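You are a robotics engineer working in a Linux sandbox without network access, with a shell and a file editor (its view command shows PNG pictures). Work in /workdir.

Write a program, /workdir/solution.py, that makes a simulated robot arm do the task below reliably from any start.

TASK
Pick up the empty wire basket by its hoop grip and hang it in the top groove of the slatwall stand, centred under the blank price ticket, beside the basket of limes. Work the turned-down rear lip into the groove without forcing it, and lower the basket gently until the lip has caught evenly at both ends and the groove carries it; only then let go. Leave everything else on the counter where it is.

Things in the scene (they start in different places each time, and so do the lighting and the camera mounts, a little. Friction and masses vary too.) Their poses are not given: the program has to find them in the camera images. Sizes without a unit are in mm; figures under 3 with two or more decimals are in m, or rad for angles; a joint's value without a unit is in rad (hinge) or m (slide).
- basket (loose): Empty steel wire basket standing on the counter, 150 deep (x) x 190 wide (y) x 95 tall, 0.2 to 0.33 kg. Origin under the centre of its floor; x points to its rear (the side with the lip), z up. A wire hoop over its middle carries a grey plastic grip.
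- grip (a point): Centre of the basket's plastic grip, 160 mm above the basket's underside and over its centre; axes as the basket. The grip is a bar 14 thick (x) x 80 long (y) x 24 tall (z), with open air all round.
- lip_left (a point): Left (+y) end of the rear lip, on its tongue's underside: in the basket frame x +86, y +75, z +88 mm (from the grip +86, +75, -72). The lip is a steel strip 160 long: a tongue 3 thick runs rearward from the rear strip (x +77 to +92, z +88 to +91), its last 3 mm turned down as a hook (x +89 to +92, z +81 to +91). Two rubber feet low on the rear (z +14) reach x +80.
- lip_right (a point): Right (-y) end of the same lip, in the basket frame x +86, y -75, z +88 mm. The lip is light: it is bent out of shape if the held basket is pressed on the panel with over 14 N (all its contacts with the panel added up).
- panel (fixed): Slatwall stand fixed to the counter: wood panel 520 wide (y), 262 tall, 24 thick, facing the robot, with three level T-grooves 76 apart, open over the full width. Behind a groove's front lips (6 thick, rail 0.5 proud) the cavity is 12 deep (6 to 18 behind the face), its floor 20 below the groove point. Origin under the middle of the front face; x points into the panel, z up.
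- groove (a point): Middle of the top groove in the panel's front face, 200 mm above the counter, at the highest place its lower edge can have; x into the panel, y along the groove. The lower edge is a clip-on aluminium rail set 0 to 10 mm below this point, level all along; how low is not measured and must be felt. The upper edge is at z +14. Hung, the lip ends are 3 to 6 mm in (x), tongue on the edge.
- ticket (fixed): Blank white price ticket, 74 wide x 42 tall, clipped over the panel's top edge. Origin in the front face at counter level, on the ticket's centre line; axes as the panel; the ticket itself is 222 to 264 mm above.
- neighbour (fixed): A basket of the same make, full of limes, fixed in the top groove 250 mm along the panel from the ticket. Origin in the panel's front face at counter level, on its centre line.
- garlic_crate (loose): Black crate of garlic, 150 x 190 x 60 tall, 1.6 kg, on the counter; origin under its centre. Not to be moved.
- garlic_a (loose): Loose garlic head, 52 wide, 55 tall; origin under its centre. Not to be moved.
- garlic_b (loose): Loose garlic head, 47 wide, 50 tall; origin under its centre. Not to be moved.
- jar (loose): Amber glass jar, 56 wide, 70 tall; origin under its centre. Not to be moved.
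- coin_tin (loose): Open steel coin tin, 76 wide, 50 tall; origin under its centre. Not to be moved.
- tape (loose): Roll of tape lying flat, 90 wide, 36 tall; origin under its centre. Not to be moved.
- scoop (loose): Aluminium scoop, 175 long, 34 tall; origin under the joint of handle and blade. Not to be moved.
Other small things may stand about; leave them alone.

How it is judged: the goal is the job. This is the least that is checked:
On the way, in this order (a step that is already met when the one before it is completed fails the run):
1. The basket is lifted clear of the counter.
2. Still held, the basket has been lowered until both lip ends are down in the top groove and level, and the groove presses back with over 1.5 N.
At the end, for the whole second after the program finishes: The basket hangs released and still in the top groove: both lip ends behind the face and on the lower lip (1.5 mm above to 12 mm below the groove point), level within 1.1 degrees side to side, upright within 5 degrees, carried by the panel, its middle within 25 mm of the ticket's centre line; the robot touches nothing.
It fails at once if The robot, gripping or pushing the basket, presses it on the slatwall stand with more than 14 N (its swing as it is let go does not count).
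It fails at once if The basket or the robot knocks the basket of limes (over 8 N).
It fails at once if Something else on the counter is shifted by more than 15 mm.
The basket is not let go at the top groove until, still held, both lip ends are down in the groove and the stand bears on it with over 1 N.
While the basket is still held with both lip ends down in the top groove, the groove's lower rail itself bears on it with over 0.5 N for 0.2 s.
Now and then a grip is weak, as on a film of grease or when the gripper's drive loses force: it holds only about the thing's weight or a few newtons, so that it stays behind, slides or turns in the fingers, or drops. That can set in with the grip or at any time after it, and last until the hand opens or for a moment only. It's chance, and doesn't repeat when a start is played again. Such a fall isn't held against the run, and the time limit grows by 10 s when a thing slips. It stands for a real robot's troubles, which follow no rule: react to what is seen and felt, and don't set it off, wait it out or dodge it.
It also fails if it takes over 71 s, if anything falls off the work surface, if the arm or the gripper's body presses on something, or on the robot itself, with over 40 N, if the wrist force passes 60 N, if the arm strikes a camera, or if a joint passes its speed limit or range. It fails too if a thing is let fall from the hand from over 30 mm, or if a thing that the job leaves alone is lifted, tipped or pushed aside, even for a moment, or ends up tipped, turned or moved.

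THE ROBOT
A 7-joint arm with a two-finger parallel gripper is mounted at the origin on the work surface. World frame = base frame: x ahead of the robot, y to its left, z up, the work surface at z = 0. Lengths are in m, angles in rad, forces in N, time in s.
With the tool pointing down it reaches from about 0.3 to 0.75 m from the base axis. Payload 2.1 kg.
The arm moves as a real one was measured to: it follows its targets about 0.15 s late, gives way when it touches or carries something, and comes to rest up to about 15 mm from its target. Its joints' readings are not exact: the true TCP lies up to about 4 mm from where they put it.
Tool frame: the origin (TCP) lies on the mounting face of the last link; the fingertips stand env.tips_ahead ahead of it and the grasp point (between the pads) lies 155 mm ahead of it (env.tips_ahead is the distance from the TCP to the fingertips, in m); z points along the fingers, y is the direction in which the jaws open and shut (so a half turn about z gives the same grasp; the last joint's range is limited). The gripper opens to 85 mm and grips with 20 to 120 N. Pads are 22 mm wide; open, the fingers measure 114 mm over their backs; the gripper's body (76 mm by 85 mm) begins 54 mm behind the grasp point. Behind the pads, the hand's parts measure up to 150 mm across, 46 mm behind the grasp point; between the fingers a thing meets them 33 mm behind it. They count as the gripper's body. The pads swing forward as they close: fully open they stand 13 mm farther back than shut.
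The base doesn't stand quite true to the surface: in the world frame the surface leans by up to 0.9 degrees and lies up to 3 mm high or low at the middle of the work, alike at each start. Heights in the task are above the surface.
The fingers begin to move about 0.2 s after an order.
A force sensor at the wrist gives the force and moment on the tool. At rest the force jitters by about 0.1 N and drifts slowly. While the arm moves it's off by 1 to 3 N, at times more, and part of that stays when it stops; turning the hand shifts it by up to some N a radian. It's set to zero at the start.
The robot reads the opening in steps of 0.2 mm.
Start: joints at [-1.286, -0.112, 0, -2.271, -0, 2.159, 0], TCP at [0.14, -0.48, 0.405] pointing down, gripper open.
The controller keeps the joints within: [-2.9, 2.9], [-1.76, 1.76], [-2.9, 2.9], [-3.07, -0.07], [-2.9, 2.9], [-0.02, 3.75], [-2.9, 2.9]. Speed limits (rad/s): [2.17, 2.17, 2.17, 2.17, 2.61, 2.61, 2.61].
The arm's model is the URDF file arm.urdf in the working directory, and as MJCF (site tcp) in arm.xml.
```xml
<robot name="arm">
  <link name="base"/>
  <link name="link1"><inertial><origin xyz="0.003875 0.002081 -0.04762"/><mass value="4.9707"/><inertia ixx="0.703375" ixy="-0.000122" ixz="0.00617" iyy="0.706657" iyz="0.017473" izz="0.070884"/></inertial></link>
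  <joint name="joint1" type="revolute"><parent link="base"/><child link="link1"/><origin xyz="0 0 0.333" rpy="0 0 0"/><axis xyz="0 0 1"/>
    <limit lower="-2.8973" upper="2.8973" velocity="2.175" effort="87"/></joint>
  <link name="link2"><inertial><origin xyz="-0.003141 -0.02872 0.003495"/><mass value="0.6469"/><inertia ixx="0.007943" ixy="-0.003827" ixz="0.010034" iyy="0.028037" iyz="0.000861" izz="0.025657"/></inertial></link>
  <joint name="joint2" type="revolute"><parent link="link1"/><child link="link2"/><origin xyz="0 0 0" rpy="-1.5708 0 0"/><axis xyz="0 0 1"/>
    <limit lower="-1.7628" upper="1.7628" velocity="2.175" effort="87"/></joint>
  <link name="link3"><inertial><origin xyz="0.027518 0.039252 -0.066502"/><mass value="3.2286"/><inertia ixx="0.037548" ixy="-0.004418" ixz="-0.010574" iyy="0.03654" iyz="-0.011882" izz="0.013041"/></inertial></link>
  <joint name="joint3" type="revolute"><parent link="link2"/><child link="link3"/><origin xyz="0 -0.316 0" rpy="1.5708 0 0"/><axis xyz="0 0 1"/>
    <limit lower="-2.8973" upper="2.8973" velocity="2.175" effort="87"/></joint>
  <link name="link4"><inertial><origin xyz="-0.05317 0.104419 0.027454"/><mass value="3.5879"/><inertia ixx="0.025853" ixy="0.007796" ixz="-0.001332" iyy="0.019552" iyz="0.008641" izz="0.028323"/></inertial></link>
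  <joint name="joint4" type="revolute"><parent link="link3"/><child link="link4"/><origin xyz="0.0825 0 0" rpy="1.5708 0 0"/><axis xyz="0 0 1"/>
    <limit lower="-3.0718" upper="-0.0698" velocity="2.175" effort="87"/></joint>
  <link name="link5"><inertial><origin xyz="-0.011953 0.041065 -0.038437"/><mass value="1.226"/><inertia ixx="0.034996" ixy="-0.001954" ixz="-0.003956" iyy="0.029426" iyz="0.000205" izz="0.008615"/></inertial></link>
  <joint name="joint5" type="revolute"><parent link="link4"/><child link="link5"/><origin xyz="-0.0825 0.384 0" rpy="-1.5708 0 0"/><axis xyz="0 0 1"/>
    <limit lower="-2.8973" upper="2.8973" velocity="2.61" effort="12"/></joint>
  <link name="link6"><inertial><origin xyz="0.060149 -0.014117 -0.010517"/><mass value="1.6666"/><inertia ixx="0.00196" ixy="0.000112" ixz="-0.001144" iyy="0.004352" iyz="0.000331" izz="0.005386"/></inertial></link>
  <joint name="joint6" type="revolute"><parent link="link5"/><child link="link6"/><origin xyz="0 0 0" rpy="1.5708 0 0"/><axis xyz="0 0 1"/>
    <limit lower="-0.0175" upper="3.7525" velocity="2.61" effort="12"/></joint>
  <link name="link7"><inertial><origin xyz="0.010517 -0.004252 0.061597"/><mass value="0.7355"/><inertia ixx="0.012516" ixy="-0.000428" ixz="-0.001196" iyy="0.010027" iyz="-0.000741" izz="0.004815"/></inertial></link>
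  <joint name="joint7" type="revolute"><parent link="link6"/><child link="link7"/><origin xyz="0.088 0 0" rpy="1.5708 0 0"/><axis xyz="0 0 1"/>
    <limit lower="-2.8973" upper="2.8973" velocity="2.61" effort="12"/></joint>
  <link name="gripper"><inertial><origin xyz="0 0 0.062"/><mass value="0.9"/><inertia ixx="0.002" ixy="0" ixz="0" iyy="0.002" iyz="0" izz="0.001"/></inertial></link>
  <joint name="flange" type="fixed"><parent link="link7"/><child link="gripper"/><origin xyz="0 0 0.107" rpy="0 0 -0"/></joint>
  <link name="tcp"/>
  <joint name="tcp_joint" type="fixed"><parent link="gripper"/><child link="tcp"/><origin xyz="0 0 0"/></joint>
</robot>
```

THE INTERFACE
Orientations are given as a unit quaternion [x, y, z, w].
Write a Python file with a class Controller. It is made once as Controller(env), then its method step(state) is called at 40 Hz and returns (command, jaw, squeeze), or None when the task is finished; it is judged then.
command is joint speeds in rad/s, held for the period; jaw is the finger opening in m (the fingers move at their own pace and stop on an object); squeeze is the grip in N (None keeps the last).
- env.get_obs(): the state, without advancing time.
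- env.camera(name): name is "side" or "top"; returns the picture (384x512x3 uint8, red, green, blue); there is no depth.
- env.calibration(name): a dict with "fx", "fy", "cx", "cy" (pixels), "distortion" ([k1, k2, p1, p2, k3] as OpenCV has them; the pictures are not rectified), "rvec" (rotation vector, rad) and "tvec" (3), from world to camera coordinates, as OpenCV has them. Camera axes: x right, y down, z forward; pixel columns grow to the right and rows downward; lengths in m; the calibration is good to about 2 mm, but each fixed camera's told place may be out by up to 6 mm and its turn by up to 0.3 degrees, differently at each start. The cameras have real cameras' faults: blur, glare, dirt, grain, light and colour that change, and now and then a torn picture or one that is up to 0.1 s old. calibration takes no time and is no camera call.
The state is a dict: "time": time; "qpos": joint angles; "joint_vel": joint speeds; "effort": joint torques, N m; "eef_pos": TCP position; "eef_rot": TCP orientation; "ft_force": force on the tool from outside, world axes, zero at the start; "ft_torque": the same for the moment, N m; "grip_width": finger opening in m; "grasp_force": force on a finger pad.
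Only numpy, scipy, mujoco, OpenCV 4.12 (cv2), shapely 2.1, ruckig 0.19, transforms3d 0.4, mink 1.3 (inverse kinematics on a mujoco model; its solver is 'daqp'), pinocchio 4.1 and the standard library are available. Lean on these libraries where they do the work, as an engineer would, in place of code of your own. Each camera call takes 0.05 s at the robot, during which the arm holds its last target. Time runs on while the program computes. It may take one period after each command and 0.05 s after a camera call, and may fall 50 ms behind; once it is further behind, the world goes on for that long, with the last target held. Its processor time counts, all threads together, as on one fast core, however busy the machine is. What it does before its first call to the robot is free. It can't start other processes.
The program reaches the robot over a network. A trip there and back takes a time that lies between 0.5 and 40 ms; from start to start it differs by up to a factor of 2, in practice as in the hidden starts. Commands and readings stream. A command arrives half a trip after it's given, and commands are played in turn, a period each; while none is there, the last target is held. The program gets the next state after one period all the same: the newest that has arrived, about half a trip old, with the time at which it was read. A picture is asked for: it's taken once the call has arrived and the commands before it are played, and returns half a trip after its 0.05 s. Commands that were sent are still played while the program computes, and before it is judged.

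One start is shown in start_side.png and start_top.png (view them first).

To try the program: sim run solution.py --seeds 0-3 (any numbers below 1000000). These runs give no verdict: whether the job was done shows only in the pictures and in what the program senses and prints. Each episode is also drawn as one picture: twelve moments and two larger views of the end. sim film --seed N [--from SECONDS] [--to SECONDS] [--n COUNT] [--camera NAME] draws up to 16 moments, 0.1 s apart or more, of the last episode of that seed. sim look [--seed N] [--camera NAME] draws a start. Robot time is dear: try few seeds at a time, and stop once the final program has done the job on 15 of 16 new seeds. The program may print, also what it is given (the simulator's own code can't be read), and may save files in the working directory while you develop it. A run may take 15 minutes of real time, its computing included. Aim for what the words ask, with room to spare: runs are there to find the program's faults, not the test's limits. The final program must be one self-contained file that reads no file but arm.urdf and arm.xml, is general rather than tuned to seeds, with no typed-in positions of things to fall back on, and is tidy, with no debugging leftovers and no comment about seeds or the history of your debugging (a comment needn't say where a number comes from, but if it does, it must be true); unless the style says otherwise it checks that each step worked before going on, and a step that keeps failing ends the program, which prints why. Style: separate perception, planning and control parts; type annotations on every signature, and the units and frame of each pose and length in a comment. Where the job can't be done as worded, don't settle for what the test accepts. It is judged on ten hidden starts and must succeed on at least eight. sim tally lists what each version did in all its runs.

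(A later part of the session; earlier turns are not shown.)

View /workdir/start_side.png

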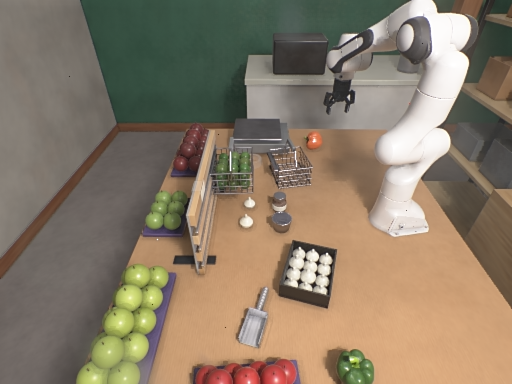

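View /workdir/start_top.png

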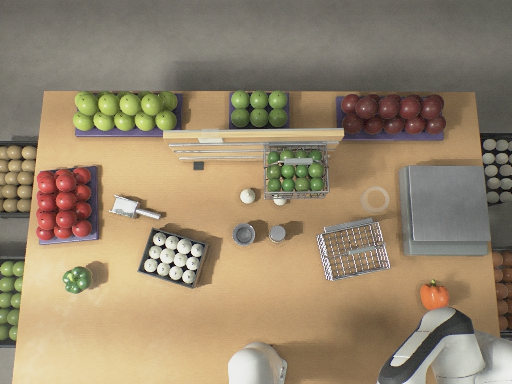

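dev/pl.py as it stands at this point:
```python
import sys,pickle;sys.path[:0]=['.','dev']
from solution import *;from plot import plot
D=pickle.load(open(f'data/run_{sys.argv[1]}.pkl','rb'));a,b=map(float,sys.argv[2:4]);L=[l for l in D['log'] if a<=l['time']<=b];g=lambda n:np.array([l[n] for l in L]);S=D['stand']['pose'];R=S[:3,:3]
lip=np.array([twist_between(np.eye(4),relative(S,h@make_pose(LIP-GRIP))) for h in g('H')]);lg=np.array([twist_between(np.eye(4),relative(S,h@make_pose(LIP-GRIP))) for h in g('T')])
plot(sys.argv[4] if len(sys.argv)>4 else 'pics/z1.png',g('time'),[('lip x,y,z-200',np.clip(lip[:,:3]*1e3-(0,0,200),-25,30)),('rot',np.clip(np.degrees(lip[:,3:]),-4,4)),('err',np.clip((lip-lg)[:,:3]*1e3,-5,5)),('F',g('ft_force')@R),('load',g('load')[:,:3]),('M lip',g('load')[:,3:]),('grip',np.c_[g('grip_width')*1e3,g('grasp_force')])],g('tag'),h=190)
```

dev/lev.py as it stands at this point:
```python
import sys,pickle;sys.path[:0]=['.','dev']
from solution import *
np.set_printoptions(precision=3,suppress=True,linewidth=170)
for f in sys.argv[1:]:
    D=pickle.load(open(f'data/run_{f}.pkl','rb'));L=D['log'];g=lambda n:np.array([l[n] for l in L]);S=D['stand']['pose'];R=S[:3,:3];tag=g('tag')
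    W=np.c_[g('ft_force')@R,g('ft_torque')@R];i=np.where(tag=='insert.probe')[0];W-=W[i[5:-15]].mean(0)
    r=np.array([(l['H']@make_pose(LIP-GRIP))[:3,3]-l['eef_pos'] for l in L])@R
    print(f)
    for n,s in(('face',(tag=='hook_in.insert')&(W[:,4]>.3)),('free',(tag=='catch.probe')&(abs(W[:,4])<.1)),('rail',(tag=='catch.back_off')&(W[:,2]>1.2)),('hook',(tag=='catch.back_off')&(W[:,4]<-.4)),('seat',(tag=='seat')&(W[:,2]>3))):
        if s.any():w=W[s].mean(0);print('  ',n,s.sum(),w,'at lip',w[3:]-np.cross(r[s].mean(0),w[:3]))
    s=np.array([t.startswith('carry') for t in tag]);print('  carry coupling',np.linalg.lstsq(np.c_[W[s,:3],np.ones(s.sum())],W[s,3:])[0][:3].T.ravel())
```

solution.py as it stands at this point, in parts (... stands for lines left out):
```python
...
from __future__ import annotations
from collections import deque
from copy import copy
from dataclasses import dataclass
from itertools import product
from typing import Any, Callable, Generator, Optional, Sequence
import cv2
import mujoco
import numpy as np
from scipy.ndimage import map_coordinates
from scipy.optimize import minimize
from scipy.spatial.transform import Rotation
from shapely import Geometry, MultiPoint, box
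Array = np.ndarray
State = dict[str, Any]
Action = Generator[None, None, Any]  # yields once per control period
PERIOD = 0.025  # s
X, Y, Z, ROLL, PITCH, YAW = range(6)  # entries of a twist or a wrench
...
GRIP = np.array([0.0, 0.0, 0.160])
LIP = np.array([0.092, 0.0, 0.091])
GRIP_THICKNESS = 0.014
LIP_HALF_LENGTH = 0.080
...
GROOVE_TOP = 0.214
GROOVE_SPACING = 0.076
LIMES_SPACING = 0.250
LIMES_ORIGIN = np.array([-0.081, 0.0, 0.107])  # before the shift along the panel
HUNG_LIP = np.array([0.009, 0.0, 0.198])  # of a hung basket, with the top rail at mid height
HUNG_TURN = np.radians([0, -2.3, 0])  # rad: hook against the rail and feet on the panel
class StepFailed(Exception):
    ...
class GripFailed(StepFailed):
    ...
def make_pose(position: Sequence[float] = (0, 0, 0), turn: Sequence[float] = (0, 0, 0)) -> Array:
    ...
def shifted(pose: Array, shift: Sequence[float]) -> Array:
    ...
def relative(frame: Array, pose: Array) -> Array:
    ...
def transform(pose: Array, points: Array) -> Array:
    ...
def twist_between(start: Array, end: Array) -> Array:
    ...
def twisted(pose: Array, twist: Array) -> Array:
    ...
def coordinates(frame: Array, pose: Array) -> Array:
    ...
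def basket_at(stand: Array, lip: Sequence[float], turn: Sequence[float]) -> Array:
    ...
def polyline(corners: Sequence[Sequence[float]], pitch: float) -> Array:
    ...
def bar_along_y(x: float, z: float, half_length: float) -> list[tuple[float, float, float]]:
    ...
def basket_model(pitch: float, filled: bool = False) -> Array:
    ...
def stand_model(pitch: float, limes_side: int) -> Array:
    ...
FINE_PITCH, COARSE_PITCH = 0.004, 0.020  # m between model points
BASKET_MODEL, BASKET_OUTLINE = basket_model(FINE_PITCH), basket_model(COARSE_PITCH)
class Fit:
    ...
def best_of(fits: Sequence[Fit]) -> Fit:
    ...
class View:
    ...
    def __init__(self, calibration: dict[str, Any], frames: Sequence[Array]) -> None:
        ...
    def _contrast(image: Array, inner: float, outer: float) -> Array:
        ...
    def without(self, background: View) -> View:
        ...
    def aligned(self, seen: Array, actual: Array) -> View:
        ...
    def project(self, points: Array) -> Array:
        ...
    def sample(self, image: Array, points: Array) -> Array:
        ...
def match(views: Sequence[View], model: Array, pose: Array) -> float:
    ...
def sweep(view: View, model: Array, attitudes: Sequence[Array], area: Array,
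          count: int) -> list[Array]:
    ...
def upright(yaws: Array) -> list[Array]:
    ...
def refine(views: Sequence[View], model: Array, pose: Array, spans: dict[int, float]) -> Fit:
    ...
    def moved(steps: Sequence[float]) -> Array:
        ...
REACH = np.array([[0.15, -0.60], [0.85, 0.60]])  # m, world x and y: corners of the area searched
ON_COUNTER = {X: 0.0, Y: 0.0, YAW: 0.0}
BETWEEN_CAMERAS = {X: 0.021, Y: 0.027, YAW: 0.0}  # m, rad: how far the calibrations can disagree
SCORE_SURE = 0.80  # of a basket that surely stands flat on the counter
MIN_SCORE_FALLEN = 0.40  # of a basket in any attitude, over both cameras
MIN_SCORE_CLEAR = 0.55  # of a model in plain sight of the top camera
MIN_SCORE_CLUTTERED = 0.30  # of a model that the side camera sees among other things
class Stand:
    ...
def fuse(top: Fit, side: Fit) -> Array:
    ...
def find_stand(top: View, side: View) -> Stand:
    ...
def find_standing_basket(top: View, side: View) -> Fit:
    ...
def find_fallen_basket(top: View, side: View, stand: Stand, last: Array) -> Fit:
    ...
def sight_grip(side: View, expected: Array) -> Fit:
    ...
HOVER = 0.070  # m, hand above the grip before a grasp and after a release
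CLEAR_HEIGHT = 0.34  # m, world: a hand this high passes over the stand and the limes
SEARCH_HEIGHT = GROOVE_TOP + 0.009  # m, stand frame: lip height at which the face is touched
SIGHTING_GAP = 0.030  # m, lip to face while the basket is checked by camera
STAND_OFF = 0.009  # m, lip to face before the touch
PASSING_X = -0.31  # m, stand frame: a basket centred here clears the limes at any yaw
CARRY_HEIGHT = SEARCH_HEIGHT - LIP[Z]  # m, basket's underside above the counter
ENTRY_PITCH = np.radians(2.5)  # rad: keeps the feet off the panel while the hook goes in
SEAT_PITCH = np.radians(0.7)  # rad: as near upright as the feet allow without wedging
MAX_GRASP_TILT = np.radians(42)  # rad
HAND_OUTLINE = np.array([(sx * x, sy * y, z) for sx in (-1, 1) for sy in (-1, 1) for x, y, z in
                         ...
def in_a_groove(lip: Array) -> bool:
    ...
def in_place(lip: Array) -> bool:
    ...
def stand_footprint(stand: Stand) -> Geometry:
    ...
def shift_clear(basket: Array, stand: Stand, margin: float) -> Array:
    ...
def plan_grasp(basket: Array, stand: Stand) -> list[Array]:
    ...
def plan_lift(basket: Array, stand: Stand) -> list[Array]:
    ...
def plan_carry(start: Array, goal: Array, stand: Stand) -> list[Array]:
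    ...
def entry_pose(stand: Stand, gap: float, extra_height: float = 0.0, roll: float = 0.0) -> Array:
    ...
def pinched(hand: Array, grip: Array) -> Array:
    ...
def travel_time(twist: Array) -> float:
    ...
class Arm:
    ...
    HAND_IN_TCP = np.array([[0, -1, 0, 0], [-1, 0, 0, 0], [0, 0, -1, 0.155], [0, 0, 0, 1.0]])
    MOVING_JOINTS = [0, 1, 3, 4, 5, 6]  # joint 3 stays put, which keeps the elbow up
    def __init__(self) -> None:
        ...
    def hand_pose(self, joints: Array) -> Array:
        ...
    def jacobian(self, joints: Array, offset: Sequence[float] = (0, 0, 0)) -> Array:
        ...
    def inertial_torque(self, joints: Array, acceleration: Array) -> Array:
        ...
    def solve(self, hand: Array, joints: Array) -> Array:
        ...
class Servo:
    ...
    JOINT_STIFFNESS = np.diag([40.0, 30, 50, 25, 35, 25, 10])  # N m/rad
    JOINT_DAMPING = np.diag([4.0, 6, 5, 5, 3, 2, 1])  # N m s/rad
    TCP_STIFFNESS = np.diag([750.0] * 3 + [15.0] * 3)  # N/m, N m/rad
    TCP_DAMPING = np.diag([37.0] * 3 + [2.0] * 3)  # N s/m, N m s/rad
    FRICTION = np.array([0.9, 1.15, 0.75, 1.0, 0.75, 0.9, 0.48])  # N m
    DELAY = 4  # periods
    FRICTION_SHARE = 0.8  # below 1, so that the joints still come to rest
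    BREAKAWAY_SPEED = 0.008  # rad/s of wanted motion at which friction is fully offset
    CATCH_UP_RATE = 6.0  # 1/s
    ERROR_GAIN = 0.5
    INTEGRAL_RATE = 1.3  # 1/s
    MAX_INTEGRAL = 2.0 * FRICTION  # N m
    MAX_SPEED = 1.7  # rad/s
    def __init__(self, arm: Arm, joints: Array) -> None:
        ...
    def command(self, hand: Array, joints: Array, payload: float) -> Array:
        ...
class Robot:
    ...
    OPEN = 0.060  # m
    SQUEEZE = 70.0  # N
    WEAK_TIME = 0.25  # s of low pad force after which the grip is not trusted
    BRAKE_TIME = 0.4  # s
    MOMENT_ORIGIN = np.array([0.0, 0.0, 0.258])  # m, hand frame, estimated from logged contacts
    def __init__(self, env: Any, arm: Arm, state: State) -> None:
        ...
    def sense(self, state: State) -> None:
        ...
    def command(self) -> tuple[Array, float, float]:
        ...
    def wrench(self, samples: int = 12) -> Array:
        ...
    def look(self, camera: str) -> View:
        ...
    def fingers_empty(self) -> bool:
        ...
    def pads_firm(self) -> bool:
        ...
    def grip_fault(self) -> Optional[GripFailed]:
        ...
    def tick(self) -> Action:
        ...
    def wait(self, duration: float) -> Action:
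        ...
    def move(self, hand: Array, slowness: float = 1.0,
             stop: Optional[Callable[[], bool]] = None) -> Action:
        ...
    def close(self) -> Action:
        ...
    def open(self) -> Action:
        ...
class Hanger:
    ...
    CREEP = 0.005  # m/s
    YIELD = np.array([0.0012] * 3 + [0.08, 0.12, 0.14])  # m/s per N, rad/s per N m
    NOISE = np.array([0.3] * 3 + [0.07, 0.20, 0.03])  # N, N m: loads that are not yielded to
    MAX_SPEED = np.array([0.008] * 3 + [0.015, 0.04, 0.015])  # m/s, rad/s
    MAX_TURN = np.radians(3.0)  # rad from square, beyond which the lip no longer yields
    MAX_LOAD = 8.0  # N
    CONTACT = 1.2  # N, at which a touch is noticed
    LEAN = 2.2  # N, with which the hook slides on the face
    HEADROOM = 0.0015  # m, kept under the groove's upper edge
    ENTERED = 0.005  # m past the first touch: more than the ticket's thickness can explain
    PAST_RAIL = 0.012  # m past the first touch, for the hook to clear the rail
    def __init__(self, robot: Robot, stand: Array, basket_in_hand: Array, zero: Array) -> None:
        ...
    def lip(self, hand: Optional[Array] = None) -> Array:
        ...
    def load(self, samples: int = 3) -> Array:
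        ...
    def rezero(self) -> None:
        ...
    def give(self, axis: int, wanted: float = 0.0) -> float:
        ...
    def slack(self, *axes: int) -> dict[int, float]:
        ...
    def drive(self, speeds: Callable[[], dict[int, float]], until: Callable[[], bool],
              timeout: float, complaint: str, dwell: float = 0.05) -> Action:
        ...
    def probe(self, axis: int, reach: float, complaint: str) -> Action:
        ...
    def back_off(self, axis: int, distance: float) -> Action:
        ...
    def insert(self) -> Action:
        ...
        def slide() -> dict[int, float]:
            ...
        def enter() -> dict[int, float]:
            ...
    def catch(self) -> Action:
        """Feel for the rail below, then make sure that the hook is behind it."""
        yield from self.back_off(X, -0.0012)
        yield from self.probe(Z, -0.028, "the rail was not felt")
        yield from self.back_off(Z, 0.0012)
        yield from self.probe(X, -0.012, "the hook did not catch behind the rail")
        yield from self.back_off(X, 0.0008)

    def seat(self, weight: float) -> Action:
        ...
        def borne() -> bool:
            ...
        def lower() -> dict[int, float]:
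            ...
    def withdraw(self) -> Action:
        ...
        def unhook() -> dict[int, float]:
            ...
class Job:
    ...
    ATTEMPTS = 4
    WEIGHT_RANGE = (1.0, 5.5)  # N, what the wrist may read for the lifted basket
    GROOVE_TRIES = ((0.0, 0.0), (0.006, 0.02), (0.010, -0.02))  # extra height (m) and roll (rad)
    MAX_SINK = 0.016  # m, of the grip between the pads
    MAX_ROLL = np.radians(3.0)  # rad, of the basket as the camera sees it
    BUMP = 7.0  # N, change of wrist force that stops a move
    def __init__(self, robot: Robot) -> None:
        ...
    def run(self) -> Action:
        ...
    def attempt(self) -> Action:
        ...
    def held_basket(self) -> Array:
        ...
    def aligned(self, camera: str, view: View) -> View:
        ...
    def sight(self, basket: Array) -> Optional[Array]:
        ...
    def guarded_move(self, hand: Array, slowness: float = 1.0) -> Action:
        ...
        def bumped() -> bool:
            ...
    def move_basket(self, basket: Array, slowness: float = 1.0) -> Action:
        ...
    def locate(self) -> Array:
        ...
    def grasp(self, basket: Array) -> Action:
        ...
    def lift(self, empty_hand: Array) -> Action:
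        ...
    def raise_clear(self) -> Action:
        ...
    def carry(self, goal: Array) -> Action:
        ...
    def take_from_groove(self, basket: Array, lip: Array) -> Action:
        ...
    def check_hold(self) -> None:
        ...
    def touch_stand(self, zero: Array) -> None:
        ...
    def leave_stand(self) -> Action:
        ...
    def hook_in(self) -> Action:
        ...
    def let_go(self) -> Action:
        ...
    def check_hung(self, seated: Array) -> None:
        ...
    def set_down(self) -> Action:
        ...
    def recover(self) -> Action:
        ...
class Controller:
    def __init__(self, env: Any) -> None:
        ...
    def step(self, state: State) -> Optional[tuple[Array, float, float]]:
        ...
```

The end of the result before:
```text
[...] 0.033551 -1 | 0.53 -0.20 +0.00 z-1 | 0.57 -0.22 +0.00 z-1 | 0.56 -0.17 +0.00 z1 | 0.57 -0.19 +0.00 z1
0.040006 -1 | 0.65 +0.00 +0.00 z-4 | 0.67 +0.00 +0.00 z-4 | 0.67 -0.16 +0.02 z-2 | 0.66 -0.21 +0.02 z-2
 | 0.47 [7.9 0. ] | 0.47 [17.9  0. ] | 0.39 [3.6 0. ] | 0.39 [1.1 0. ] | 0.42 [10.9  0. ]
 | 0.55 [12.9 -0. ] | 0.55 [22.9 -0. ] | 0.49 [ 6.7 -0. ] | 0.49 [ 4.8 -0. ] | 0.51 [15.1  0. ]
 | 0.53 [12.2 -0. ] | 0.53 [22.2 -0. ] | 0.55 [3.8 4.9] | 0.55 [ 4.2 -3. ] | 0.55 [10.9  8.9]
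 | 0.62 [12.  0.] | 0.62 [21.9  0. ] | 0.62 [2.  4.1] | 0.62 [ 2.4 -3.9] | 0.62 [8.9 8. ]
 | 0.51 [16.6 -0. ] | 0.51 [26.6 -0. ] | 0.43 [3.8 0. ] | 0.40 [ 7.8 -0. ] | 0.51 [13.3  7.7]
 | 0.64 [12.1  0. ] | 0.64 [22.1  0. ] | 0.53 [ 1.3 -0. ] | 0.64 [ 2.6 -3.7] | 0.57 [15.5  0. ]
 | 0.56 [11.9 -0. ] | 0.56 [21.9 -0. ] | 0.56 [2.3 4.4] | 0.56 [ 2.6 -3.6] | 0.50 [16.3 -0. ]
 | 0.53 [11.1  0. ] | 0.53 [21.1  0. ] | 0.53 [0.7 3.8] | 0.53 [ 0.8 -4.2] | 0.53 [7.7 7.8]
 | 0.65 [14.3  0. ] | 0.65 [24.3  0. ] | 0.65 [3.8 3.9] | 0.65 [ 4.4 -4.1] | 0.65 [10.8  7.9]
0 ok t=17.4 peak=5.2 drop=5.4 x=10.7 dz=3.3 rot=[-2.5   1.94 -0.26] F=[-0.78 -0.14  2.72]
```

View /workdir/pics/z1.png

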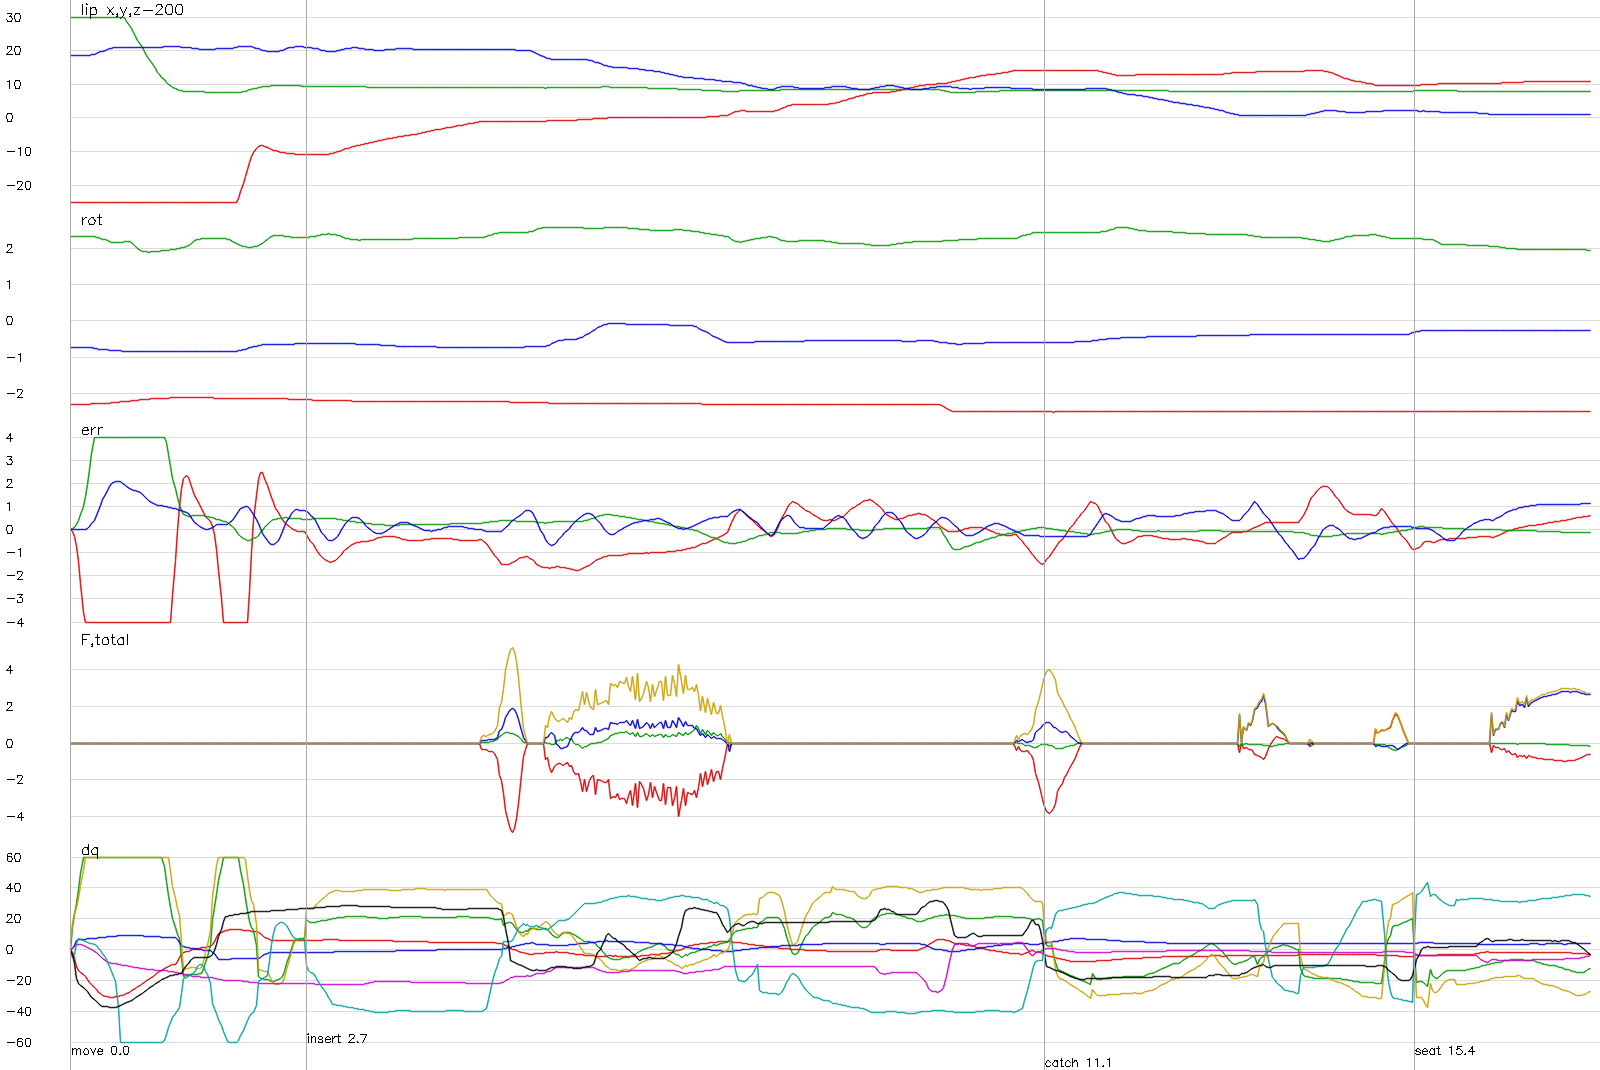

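```bash
cd /workdir; python3 - <<'E'
s=open('solution.py').read()
a='''        yield from self.probe(Z, -0.028,'''
assert a in s
s=s.replace(a,'''        yield from self.back_off(Z, -0.004)
        self.rezero()
        yield from self.probe(Z, -0.025,''')
open('solution.py','w').write(s)
E
cat > dev/inj.py <<'E'
_C2=Controller
class Controller(_C2):
    t0=None;done=False
    def step(s,st):
        if s.t0 is None and s.J and s.J.stand and s.robot.holding:
            lip=coordinates(s.J.stand.pose,s.J.held_basket()@make_pose(LIP))
            if {'weak':s.last=='carry' and lip[0]>-.15,'groove':s.last=='catch.probe','drop':s.last=='carry' and lip[0]>-.075}[MODE]:s.t0=st['time'];print('inject',s.t0)
        if MODE=='weak' and s.t0 and not s.done:
            st=dict(st,grasp_force=22.);s.done=not s.robot.holding
        out=super().step(st)
        if out and MODE!='weak' and s.t0 and st['time']<s.t0+.3:out=(out[0],.024,out[2])
        return out
E
for m in weak:4 groove:5 drop:8; do (cat solution.py dev/wrap.py; echo "MODE='${m%:*}'"; cat dev/inj.py) > dev/fault.py; sim run dev/fault.py --seeds ${m#*:} | sed 's/(forces smoothed.*limit)//'; done
```

```text
seed 4: ran (50.38 s, 1.08 s of it while the program computed)
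  peaks : {'wrist_N': 5.99, 'joint_speed': 0.78}
  printed:
    inject 10.3167
    Attempt 1 failed at 10.9 s: the grip went weak.
      sight 0.55 [-3.2  0.  -1.6 -0.  -0.   0. ]
      lip t:x,z  | 30.0: -0.4,222.6 | 36.5: 16.9,208.7 | 40.4: 15.8,193.6 | 42.4: 10.8,194.9 
      seated 46.6 [ 11.5   0.1 193.2  -0.3   0.6  -1.3] [-1.  -0.   3.5 -0.2 -0.2 -0.1] w 2.5
      sight 0.56 [ 2.  0.  0. -0.  0.  0.]
    Done: the basket hangs in the top groove.
      log 0.033551 peak load 3.7 weak 10.3-16.4 n=245
seed 4 drawn, picture: /workdir/pics/film_31_4.png
1 run
seed 5: ran (30.17 s, 0.94 s of it while the program computed)
  peaks : {'wrist_N': 4.8, 'joint_speed': 0.45}
  printed:
      sight 0.48 [-2.   0.   2.3 -0.  -0.   0. ]
    inject 21.1333
      lip t:x,z  | 13.4: -3.1,222.8 | 19.8: 14.8,210.5 | 21.4: 14.0,205.6 | 23.3: 8.3,207.8 
      seated 26.5 [  8.9   0.1 208.    0.    0.7  -0.6] [-0.6  0.2  3.1 -0.3  1.1 -0.1] w 2.4
      sight 0.44 [ 2.7  0.  -8.8 -0.   0.   0. ]
    Done: the basket hangs in the top groove.
      log 0.008978 peak load 8.0 weak 21.4-25.5 n=36
seed 5 drawn, picture: /workdir/pics/film_32_5.png
1 run
seed 8: ran (51.95 s, 4.38 s of it while the program computed)
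  peaks : {'wrist_N': 23.24, 'joint_speed': 0.82}
  printed:
    inject 12.5583
    Attempt 1 failed at 13.0 s: the grip went weak.
    While setting the basket down: the basket slipped out of the fingers.
    Attempt 2 failed at 23.8 s: something was in the way.
    Attempt 3 failed at 34.6 s: something was in the way.
    Attempt 4 failed at 45.3 s: something was in the way.
    Giving up after 4 attempts.
      log 0.023790 peak load 0.0 weak 12.8-13.5 n=31
seed 8 drawn, picture: /workdir/pics/film_33_8.png
1 run
```

```bash
cd /workdir; cp data/run_0.023790.pkl data/old/drop8.pkl; python3 dev/pl.py 0.008978 19.5 29; python3 dev/pl.py 0.023790 12 26 pics/z2.png
cat > dev/tf.py <<'E'
import sys,pickle,time;sys.path[:0]=['.','dev']
from solution import *
np.set_printoptions(precision=1,suppress=True,linewidth=170)
D=pickle.load(open(sys.argv[1],'rb'));st=Stand(**D['stand']);rows=[]
for n in sorted({p[0] for p in D['pics'] if p[1]=='top'})[1:3]:
    F={c:[p[2] for p in D['pics'] if p[0]==n and p[1]==c] for c in('top','side')};V={c:View(D['cal'][c],F[c]) for c in F};A={c:V[c].aligned(st.seen[c],st.pose) for c in F}
    last=[l['H'] for l in D['log'][:n] if l['hold']][-1]@make_pose(-GRIP)
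    a=find_standing_basket(V['top'],V['side']);t=time.process_time();b=find_fallen_basket(A['top'],A['side'],st,last)
    for f in(a,b):print('%.2f'%f.score,coordinates(st.pose,f.pose)*([1e3]*3+[57.3]*3),[round(match([A[c]],BASKET_MODEL,f.pose),2) for c in A],round(time.process_time()-t,1))
    r=[]
    for c in F:
        x,y=(A[c].project(transform(last,np.array([0,0,-.04])))-(65,60)).astype(int);im=cv2.resize(np.median(F[c],0).astype(np.uint8)[y:y+120,x:x+130,::-1],None,fx=6,fy=6,interpolation=cv2.INTER_CUBIC)
        for u in A[c].project(transform(b.pose,BASKET_MODEL)):cv2.circle(im,tuple(np.round((u-(x,y)+.5)*6-.5).astype(int)),1,(0,0,255),-1)
        r.append(im)
    rows.append(np.hstack(r))
cv2.imwrite('pics/z3.png',np.vstack(rows))
E
OMP_NUM_THREADS=1 python3 dev/tf.py data/old/drop8.pkl
```

View /workdir/pics/z3.png

View /workdir/pics/film_33_8.png

View /workdir/pics/z1.png

View /workdir/pics/z2.png

```text
0.48 [-128.    -2.     0.     0.     0.    -2.3] [0.47, 0.04] 0.8
0.68 [-133.2   -0.8   22.1   -0.4   17.8   -3.2] [0.87, 0.48] 0.8
0.49 [-127.1   -1.9    0.     0.     0.   177.3] [0.48, -0.04] 0.8
0.67 [-133.2   -0.8   22.1   -0.4   17.7   -3.2] [0.87, 0.48] 0.8
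```

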